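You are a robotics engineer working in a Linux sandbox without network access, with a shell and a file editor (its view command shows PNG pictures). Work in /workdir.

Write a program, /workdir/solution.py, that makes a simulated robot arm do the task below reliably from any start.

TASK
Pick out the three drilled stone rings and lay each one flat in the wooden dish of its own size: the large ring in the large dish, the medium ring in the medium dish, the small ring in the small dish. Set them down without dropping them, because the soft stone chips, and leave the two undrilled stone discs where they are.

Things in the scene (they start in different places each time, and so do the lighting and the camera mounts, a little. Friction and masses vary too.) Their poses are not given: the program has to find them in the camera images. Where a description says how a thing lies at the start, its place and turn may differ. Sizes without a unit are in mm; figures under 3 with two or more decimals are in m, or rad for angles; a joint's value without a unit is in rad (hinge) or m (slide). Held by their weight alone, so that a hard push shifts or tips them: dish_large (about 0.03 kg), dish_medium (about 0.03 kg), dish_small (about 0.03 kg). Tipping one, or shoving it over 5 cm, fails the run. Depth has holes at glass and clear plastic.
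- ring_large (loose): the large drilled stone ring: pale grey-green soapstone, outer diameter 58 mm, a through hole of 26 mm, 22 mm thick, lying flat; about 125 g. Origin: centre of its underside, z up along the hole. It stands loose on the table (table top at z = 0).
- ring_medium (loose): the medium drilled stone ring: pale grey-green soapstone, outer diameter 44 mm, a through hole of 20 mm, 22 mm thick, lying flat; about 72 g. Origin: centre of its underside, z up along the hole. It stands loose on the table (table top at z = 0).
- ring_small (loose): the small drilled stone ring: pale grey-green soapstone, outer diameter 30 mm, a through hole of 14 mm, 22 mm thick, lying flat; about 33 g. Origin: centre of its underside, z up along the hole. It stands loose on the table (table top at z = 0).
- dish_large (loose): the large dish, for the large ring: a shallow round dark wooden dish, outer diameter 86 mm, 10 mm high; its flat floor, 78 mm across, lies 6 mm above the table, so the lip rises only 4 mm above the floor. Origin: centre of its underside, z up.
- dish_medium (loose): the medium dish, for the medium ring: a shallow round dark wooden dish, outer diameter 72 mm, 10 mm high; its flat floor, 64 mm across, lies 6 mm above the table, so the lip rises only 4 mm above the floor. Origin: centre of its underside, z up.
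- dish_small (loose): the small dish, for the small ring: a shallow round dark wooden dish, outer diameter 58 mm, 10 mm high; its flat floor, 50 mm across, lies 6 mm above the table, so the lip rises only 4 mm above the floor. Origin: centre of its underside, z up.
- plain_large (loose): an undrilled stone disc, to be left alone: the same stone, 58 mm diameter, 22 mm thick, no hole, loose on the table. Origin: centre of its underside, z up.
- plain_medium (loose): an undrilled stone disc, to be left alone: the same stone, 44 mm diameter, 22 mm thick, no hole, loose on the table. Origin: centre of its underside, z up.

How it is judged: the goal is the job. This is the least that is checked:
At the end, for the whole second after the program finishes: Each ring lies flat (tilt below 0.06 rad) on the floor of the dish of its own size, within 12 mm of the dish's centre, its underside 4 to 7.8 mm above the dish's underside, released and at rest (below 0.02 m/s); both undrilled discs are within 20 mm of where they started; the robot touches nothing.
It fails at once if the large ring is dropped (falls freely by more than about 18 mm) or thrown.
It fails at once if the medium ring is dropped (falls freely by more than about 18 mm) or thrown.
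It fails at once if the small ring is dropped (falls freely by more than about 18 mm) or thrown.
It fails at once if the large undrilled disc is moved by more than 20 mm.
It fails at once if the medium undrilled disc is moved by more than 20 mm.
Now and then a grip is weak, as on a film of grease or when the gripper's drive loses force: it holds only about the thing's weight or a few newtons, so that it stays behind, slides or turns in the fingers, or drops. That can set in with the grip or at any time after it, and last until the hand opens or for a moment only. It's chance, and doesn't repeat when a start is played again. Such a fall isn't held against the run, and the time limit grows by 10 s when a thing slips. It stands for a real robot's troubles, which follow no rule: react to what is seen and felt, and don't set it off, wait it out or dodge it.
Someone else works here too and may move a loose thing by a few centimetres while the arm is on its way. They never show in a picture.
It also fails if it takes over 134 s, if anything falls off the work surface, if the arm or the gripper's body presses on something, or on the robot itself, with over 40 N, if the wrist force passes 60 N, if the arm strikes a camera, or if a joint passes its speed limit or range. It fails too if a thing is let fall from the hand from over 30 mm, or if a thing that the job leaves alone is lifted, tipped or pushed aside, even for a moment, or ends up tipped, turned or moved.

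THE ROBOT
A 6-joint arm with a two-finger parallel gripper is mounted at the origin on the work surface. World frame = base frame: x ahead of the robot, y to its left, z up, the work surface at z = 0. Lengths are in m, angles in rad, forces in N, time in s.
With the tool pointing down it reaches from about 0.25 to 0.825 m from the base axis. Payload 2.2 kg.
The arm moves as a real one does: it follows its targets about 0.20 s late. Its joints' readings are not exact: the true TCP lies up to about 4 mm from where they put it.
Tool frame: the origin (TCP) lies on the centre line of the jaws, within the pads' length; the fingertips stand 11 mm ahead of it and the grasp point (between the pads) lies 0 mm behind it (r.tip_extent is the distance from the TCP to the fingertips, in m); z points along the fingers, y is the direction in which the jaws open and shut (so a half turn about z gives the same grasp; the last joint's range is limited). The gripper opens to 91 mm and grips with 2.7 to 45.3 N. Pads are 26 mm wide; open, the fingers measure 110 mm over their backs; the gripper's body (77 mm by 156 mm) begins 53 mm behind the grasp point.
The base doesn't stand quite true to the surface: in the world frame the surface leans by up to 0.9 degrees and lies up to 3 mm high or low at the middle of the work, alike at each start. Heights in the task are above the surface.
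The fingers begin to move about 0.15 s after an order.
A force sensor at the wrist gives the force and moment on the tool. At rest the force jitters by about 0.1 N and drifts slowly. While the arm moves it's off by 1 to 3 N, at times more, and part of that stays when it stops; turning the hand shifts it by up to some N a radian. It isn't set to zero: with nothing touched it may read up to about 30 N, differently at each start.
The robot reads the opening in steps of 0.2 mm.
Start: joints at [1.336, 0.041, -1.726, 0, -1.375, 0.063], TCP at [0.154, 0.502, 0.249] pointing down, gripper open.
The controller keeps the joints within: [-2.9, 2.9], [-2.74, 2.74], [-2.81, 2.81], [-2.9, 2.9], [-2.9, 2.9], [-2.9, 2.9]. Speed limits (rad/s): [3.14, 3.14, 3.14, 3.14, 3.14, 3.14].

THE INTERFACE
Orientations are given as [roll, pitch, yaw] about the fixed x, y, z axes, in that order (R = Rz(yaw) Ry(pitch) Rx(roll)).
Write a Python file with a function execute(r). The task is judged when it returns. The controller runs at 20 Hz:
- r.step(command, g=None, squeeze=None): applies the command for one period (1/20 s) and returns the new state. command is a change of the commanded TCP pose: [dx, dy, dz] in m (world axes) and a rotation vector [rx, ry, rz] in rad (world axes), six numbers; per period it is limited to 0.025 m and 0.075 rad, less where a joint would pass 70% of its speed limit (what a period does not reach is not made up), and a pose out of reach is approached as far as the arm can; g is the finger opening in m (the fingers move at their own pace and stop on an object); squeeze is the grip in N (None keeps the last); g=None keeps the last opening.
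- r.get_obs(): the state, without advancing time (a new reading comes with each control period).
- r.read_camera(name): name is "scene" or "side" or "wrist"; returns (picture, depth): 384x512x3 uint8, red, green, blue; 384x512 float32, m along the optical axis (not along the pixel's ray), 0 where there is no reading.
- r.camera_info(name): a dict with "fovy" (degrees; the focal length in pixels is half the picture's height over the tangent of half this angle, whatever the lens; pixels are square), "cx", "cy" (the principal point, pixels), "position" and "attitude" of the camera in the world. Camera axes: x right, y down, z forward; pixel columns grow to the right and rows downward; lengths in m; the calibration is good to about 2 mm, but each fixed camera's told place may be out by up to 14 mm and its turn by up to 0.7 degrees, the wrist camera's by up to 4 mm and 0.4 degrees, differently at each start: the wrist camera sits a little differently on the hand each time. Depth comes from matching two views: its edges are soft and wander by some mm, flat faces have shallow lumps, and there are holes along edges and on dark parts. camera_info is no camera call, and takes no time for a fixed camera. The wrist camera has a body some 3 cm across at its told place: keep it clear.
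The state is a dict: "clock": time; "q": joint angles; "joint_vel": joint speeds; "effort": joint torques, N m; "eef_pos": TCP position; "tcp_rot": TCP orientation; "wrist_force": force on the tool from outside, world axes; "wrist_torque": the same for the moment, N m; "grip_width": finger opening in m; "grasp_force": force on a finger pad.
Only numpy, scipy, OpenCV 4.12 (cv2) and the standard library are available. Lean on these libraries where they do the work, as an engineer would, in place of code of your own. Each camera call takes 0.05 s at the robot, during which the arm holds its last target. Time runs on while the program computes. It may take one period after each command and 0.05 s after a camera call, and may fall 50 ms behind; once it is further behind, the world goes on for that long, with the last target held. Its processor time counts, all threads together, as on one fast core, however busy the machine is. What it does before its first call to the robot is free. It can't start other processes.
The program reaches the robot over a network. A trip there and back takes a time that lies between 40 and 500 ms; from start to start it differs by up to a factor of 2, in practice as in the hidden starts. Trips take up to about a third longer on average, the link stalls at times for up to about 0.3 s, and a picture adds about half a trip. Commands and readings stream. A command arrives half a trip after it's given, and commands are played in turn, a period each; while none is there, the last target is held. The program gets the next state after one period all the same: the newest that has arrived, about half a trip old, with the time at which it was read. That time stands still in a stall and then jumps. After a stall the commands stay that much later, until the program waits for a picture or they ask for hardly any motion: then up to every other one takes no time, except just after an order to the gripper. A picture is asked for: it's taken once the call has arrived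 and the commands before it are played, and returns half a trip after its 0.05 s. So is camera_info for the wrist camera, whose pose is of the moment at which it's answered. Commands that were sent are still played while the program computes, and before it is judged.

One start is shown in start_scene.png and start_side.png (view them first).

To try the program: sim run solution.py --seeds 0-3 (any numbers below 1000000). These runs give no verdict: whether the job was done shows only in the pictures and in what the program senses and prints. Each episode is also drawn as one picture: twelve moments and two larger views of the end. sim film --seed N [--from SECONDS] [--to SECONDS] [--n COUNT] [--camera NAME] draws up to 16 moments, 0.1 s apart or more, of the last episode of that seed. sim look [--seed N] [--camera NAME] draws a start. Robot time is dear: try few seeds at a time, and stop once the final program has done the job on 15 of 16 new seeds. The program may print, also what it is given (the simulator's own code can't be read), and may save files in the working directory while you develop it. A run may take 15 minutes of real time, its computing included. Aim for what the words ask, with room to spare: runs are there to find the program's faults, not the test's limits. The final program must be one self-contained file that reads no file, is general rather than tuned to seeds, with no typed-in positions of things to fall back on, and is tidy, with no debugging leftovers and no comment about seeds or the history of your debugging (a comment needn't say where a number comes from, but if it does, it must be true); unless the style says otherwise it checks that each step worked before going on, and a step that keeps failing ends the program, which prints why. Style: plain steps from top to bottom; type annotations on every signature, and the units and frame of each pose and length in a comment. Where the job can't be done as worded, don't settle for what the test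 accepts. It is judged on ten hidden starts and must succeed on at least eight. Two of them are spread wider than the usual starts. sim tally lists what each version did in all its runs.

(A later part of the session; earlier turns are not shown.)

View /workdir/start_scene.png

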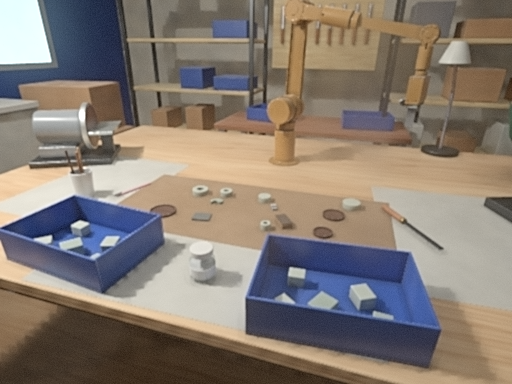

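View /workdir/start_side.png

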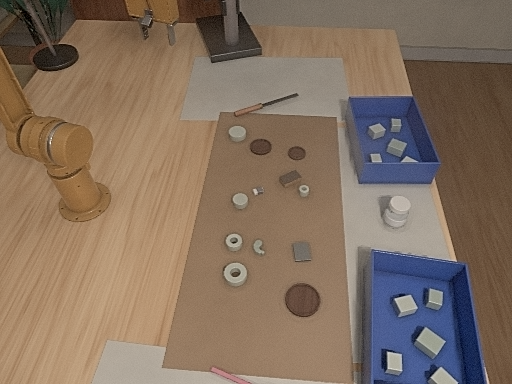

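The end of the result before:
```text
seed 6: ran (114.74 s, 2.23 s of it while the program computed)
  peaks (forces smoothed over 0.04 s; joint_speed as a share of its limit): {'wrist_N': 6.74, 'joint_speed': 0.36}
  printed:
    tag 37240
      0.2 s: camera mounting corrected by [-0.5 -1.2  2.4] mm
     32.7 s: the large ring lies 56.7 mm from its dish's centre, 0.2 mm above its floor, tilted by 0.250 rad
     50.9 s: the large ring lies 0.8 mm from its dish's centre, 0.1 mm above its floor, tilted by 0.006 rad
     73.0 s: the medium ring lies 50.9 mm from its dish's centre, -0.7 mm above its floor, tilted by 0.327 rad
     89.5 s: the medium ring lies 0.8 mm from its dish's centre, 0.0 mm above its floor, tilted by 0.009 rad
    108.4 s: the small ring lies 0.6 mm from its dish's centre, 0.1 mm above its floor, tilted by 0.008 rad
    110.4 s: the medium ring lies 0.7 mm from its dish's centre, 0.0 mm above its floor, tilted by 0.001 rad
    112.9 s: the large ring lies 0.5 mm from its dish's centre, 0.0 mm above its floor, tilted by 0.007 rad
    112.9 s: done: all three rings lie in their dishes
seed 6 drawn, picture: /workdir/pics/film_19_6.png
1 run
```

```bash
cd /workdir; sim run solution.py --seeds 100-107
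```

```text
seed 100: ran (72.73 s, 0.9 s of it while the program computed)
  peaks (forces smoothed over 0.04 s; joint_speed as a share of its limit): {'wrist_N': 5.65, 'joint_speed': 0.28}
  printed:
      0.3 s: camera mounting corrected by [1.7 0.4 0.1] mm
     25.7 s: the large ring lies 0.3 mm from its dish's centre, -0.1 mm above its floor, tilted by 0.002 rad
     45.6 s: the medium ring lies 0.2 mm from its dish's centre, -0.1 mm above its floor, tilted by 0.001 rad
     66.5 s: the small ring lies 0.4 mm from its dish's centre, -0.1 mm above its floor, tilted by 0.013 rad
     68.9 s: the medium ring lies 0.4 mm from its dish's centre, -0.2 mm above its floor, tilted by 0.001 rad
     70.9 s: the large ring lies 0.1 mm from its dish's centre, -0.1 mm above its floor, tilted by 0.002 rad
     70.9 s: done: all three rings lie in their dishes
seed 101: ran (72.85 s, 0.86 s of it while the program computed)
  peaks (forces smoothed over 0.04 s; joint_speed as a share of its limit): {'wrist_N': 7.37, 'joint_speed': 0.28}
  printed:
      0.3 s: camera mounting corrected by [ 0.8 -0.3  1.1] mm
     26.3 s: the large ring lies 0.9 mm from its dish's centre, -0.2 mm above its floor, tilted by 0.002 rad
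     44.7 s: the medium ring lies 0.9 mm from its dish's centre, -0.1 mm above its floor, tilted by 0.007 rad
     65.7 s: the small ring lies 0.9 mm from its dish's centre, 0.1 mm above its floor, tilted by 0.010 rad
     68.7 s: the medium ring lies 0.8 mm from its dish's centre, -0.1 mm above its floor, tilted by 0.009 rad
     71.0 s: the large ring lies 0.4 mm from its dish's centre, -0.1 mm above its floor, tilted by 0.001 rad
     71.0 s: done: all three rings lie in their dishes
seed 102: ran (73.9 s, 0.88 s of it while the program computed)
  peaks (forces smoothed over 0.04 s; joint_speed as a share of its limit): {'wrist_N': 6.37, 'joint_speed': 0.25}; upsets: ['ring_large was moved 26 mm at 9.0 s']
  printed:
      0.3 s: camera mounting corrected by [-2.1  0.7 -4.1] mm
     27.0 s: the large ring lies 0.0 mm from its dish's centre, 0.0 mm above its floor, tilted by 0.004 rad
     47.0 s: the medium ring lies 0.9 mm from its dish's centre, 0.0 mm above its floor, tilted by 0.002 rad
     67.0 s: the small ring lies 0.6 mm from its dish's centre, 0.0 mm above its floor, tilted by 0.003 rad
     69.0 s: the medium ring lies 0.8 mm from its dish's centre, -0.0 mm above its floor, tilted by 0.007 rad
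     72.0 s: the large ring lies 0.2 mm from its dish's centre, -0.1 mm above its floor, tilted by 0.002 rad
     72.0 s: done: all three rings lie in their dishes
seed 103: ran (80.11 s, 0.99 s of it while the program computed)
  peaks (forces smoothed over 0.04 s; joint_speed as a share of its limit): {'wrist_N': 8.46, 'joint_speed': 0.26}; upsets: ['ring_large was moved 18 mm at 8.6 s']
  printed:
      0.3 s: camera mounting corrected by [ 1.  -1.8 -0.7] mm
     31.2 s: the large ring lies 0.6 mm from its dish's centre, 0.0 mm above its floor, tilted by 0.004 rad
     51.5 s: the medium ring lies 0.6 mm from its dish's centre, -0.1 mm above its floor, tilted by 0.005 rad
     73.9 s: the small ring lies 0.4 mm from its dish's centre, -0.2 mm above its floor, tilted by 0.005 rad
     76.2 s: the medium ring lies 0.6 mm from its dish's centre, -0.1 mm above its floor, tilted by 0.004 rad
     78.2 s: the large ring lies 0.8 mm from its dish's centre, -0.1 mm above its floor, tilted by 0.006 rad
     78.2 s: done: all three rings lie in their dishes
seed 104: ran (73.58 s, 0.94 s of it while the program computed)
  peaks (forces smoothed over 0.04 s; joint_speed as a share of its limit): {'wrist_N': 7.53, 'joint_speed': 0.3}
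  printed:
      0.3 s: camera mounting corrected by [1.3 1.1 0.4] mm
     27.4 s: the large ring lies 0.1 mm from its dish's centre, -0.1 mm above its floor, tilted by 0.003 rad
     46.0 s: the medium ring lies 0.0 mm from its dish's centre, -0.1 mm above its floor, tilted by 0.008 rad
     66.5 s: the small ring lies 0.7 mm from its dish's centre, 0.0 mm above its floor, tilted by 0.015 rad
     69.2 s: the medium ring lies 0.3 mm from its dish's centre, 0.1 mm above its floor, tilted by 0.006 rad
     71.8 s: the large ring lies 0.3 mm from its dish's centre, -0.1 mm above its floor, tilted by 0.004 rad
     71.8 s: done: all three rings lie in their dishes
seed 105: ran (74.98 s, 1.26 s of it while the program computed)
  peaks (forces smoothed over 0.04 s; joint_speed as a share of its limit): {'wrist_N': 5.44, 'joint_speed': 0.27}; upsets: ['ring_large was moved 29 mm at 11.8 s']
  printed:
      0.3 s: camera mounting corrected by [-1.2 -3.6 -0.2] mm
     29.8 s: the large ring lies 0.4 mm from its dish's centre, 0.0 mm above its floor, tilted by 0.002 rad
     49.0 s: the medium ring lies 0.1 mm from its dish's centre, -0.0 mm above its floor, tilted by 0.004 rad
     69.2 s: the small ring lies 0.6 mm from its dish's centre, 0.1 mm above its floor, tilted by 0.022 rad
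     71.0 s: the medium ring lies 0.1 mm from its dish's centre, -0.0 mm above its floor, tilted by 0.005 rad
     73.1 s: the large ring lies 0.5 mm from its dish's centre, 0.0 mm above its floor, tilted by 0.002 rad
     73.1 s: done: all three rings lie in their dishes
seed 106: ran (83.54 s, 1.14 s of it while the program computed)
  peaks (forces smoothed over 0.04 s; joint_speed as a share of its limit): {'wrist_N': 6.03, 'joint_speed': 0.35}
  printed:
      0.2 s: camera mounting corrected by [-1.  -0.6  0.6] mm
     30.0 s: the large ring lies 0.9 mm from its dish's centre, -0.1 mm above its floor, tilted by 0.003 rad
     48.1 s: the medium ring lies 0.3 mm from its dish's centre, -0.2 mm above its floor, tilted by 0.007 rad
     58.0 s: small ring: the ring slipped out of the fingers
     77.6 s: the small ring lies 0.9 mm from its dish's centre, -0.1 mm above its floor, tilted by 0.009 rad
     79.9 s: the medium ring lies 0.6 mm from its dish's centre, -0.1 mm above its floor, tilted by 0.002 rad
     81.8 s: the large ring lies 0.7 mm from its dish's centre, -0.1 mm above its floor, tilted by 0.003 rad
     81.8 s: done: all three rings lie in their dishes
seed 107: ran (73.88 s, 1.16 s of it while the program computed)
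  peaks (forces smoothed over 0.04 s; joint_speed as a share of its limit): {'wrist_N': 7.48, 'joint_speed': 0.25}
  printed:
      0.4 s: camera mounting corrected by [-0.7 -1.  -2. ] mm
     27.9 s: the large ring lies 0.7 mm from its dish's centre, -0.1 mm above its floor, tilted by 0.003 rad
     48.4 s: the medium ring lies 0.4 mm from its dish's centre, -0.0 mm above its floor, tilted by 0.004 rad
     50.2 s: the small ring lies 88.5 mm from its dish's centre, -5.8 mm above its floor, tilted by 0.002 rad
     67.9 s: the small ring lies 0.3 mm from its dish's centre, -0.2 mm above its floor, tilted by 0.009 rad
     69.8 s: the medium ring lies 0.3 mm from its dish's centre, -0.2 mm above its floor, tilted by 0.001 rad
     72.0 s: the large ring lies 0.7 mm from its dish's centre, -0.1 mm above its floor, tilted by 0.002 rad
     72.0 s: done: all three rings lie in their dishes
seed 100 drawn, picture: /workdir/pics/film_27_100.png
seed 101 drawn, picture: /workdir/pics/film_27_101.png
seed 102 drawn, picture: /workdir/pics/film_27_102.png
seed 103 drawn, picture: /workdir/pics/film_27_103.png
seed 104 drawn, picture: /workdir/pics/film_27_104.png
seed 105 drawn, picture: /workdir/pics/film_27_105.png
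seed 106 drawn, picture: /workdir/pics/film_27_106.png
seed 107 drawn, picture: /workdir/pics/film_27_107.png
8 run
```

```bash
cd /workdir; sim run solution.py --seeds 108-115 | grep -v -e 'ring lies [01]\.' -e drawn -e printed
```

```text
seed 108: ran (72.33 s, 1.02 s of it while the program computed)
  peaks (forces smoothed over 0.04 s; joint_speed as a share of its limit): {'wrist_N': 7.19, 'joint_speed': 0.26}; upsets: ['ring_large was moved 27 mm at 8.3 s']
      0.2 s: camera mounting corrected by [ 2.   0.5 -2.3] mm
     70.5 s: done: all three rings lie in their dishes
seed 109: ran (75.04 s, 0.95 s of it while the program computed)
  peaks (forces smoothed over 0.04 s; joint_speed as a share of its limit): {'wrist_N': 6.8, 'joint_speed': 0.32}
      0.3 s: camera mounting corrected by [-1.7 -3.7 -0.2] mm
     73.2 s: done: all three rings lie in their dishes
seed 110: ran (79.6 s, 0.99 s of it while the program computed)
  peaks (forces smoothed over 0.04 s; joint_speed as a share of its limit): {'wrist_N': 7.54, 'joint_speed': 0.34}
      0.3 s: camera mounting corrected by [1.5 0.  1.3] mm
     77.7 s: done: all three rings lie in their dishes
seed 111: ran (76.45 s, 1.1 s of it while the program computed)
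  peaks (forces smoothed over 0.04 s; joint_speed as a share of its limit): {'wrist_N': 6.74, 'joint_speed': 0.38}
      0.3 s: camera mounting corrected by [ 0.6 -0.7 -0.5] mm
     74.7 s: done: all three rings lie in their dishes
seed 112: ran (75.53 s, 0.93 s of it while the program computed)
  peaks (forces smoothed over 0.04 s; joint_speed as a share of its limit): {'wrist_N': 7.73, 'joint_speed': 0.35}
      0.3 s: camera mounting corrected by [-1.3 -2.2 -0. ] mm
     73.7 s: done: all three rings lie in their dishes
seed 113: ran (77.49 s, 1.02 s of it while the program computed)
  peaks (forces smoothed over 0.04 s; joint_speed as a share of its limit): {'wrist_N': 8.02, 'joint_speed': 0.35}
      0.4 s: camera mounting corrected by [-4.3 -0.1  0.2] mm
     75.6 s: done: all three rings lie in their dishes
seed 114: ran (75.82 s, 1.21 s of it while the program computed)
  peaks (forces smoothed over 0.04 s; joint_speed as a share of its limit): {'wrist_N': 3.69, 'joint_speed': 0.29}
      0.3 s: camera mounting corrected by [ 0.6 -0.  -2.5] mm
     51.4 s: the small ring lies 92.0 mm from its dish's centre, -6.8 mm above its floor, tilted by 0.008 rad
     74.0 s: done: all three rings lie in their dishes
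seed 115: ran (68.29 s, 0.92 s of it while the program computed)
  peaks (forces smoothed over 0.04 s; joint_speed as a share of its limit): {'wrist_N': 5.96, 'joint_speed': 0.27}
      0.2 s: camera mounting corrected by [-1.7  0.1 -5.1] mm
     66.5 s: done: all three rings lie in their dishes
8 run
```

```bash
cd /workdir; for s in $(seq 100 115); do sim film --seed $s --from 0 --to 200 --n 2 --camera side; done > dev/films.txt 2>&1; head -3 dev/films.txt; python3 -c "
import cv2
f=open('dev/films.txt').read().split()[1];print(cv2.imread(f).shape)
print(cv2.imread('pics/film_27_100.png').shape)"; sim tally
```

```text
picture: /workdir/pics/part_3_100.png
picture: /workdir/pics/part_4_101.png
picture: /workdir/pics/part_5_102.png
(450, 1200, 3)
(1125, 1200, 3)
version 1, dev/probe0.py: 4 runs, on seeds 0-3; peak wrist force 0 N, highest fall 0 mm, largest shift of a thing to be left alone 0 mm
version 2, dev/probe1.py: 2 runs, on seeds 1-2; peak wrist force 1 N, highest fall 0 mm, largest shift of a thing to be left alone 0 mm
version 3, dev/run.py: 2 runs, on seeds 0-1; peak wrist force 9 N, highest fall 0 mm, largest shift of a thing to be left alone 0 mm
version 4, dev/run.py: 6 runs, on seeds 2-7; peak wrist force 9 N, highest fall 0 mm, largest shift of a thing to be left alone 0 mm
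version 5, dev/faultA.py: 1 runs, on seeds 4; peak wrist force 8 N, highest fall 0 mm, largest shift of a thing to be left alone 0 mm
version 6, dev/faultB.py: 1 runs, on seeds 6; peak wrist force 28 N, highest fall 0 mm, largest shift of a thing to be left alone 0 mm
version 7, dev/faultC.py: 1 runs, on seeds 8; peak wrist force 7 N, highest fall 32 mm, largest shift of a thing to be left alone 0 mm
version 8, dev/faultB.py: 1 runs, on seeds 6; peak wrist force 12 N, highest fall 0 mm, largest shift of a thing to be left alone 0 mm
version 9, dev/faultD.py: 1 runs, on seeds 6; peak wrist force 7 N, highest fall 0 mm, largest shift of a thing to be left alone 0 mm
version 10, solution.py as it stands: 16 runs, on seeds 100-115; peak wrist force 8 N, highest fall 0 mm, largest shift of a thing to be left alone 0 mm
```

```bash
cd /workdir; python3 -c "
import cv2,numpy as np
t=[cv2.resize(cv2.imread('pics/film_%s.png'%n)[675:,600:][60:450,200:500],None,fx=1.3,fy=1.3) for n in [__import__('glob').glob('pics/film_*_%d.png'%s)[0][10:-4] for s in range(100,116)]]
cv2.imwrite('dev/a.png',np.vstack([np.hstack(t[i:i+4]) for i in range(0,16,4)]))"; sim film --seed 106 --from 55.5 --to 59 --n 8 --camera wrist
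```

View /workdir/dev/a.png

View /workdir/pics/part_19_106.png

```text
picture: /workdir/pics/part_19_106.png
```

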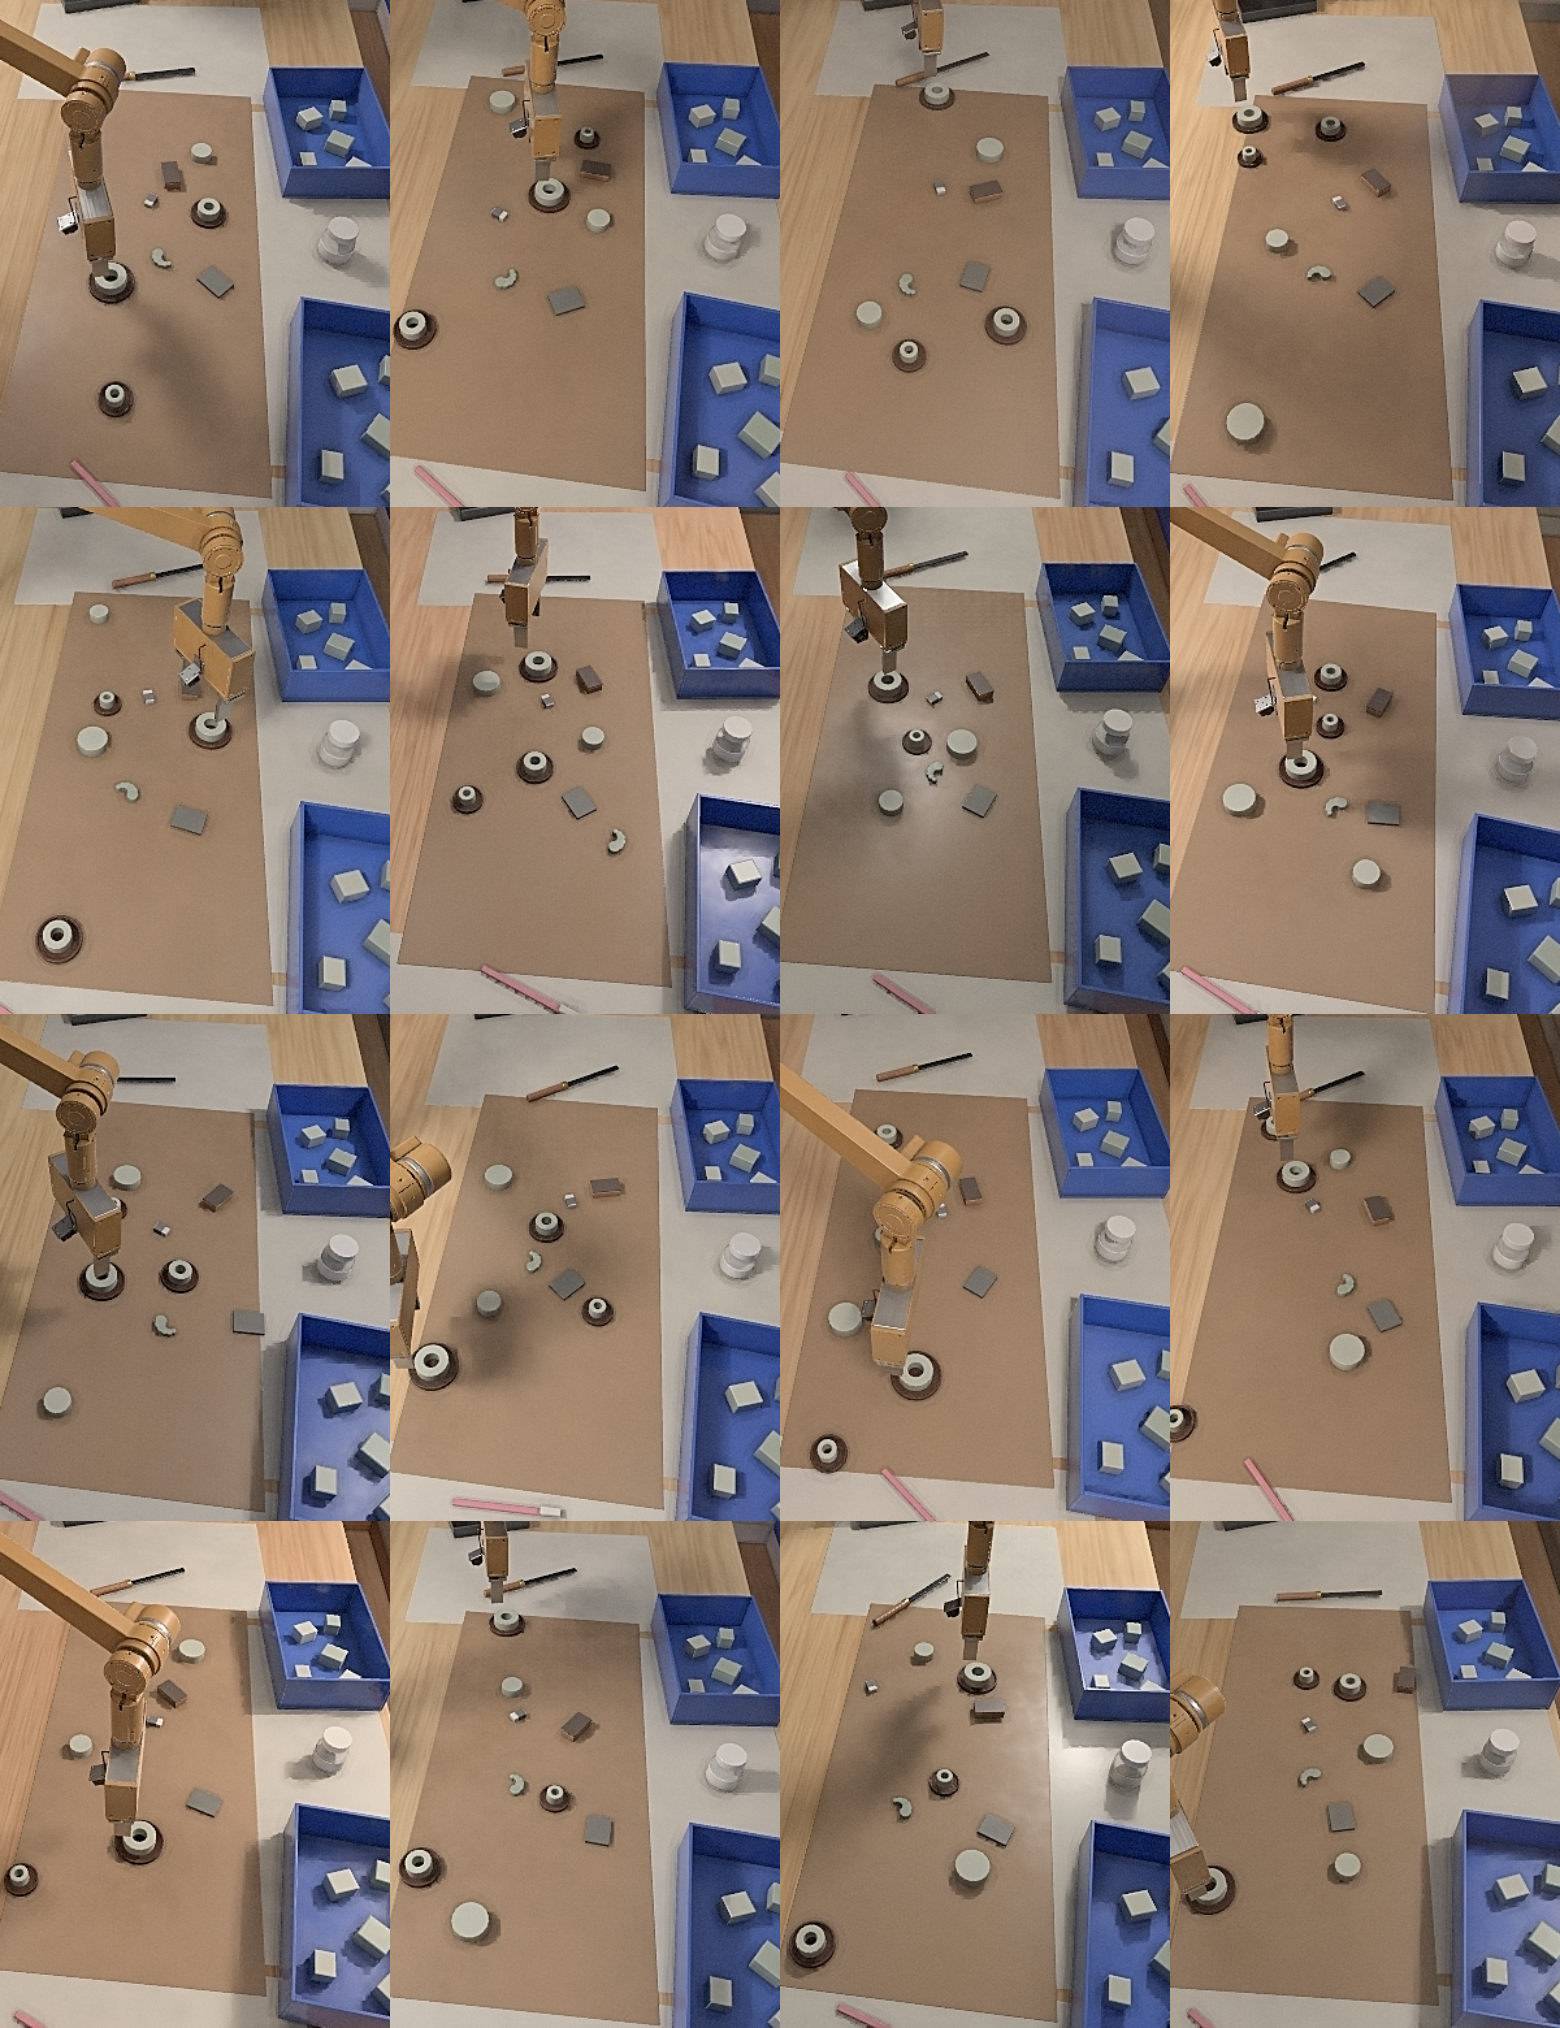

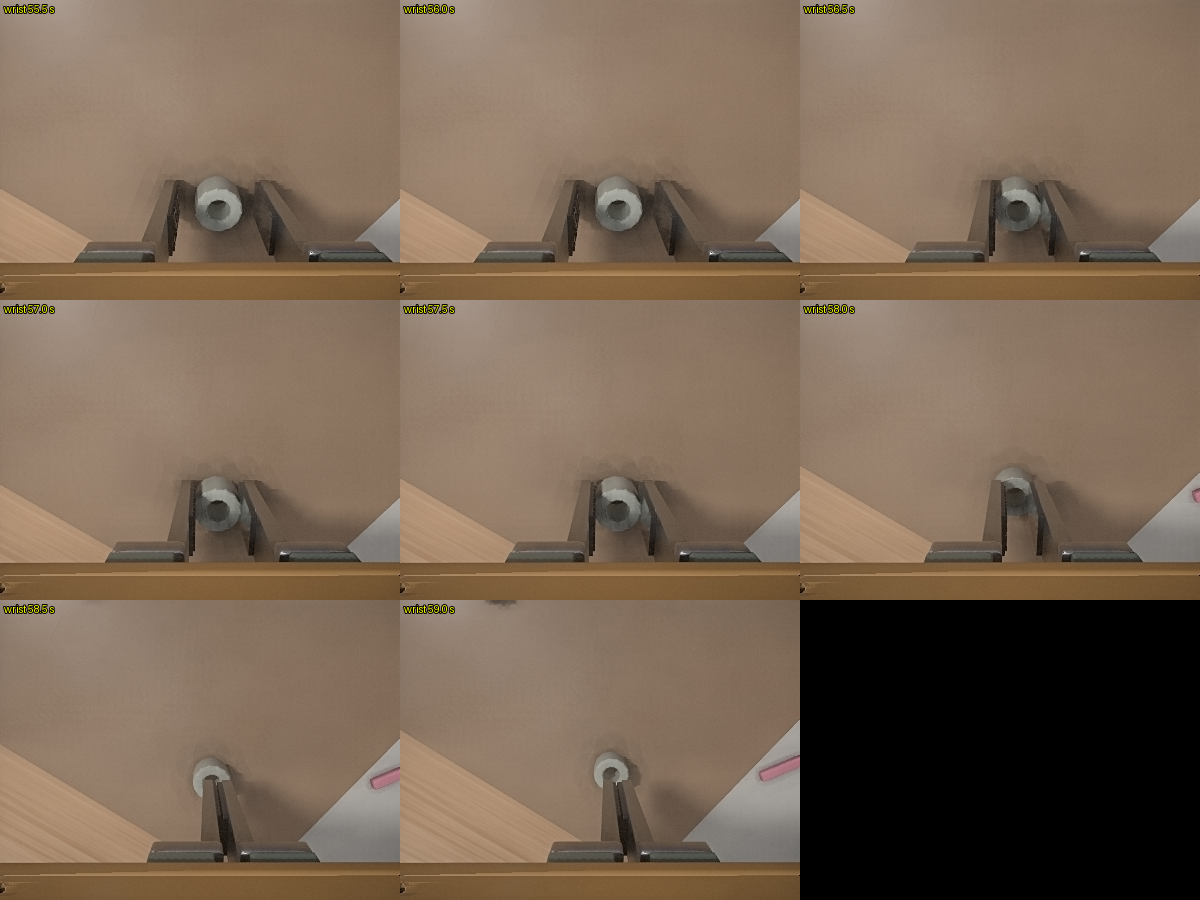

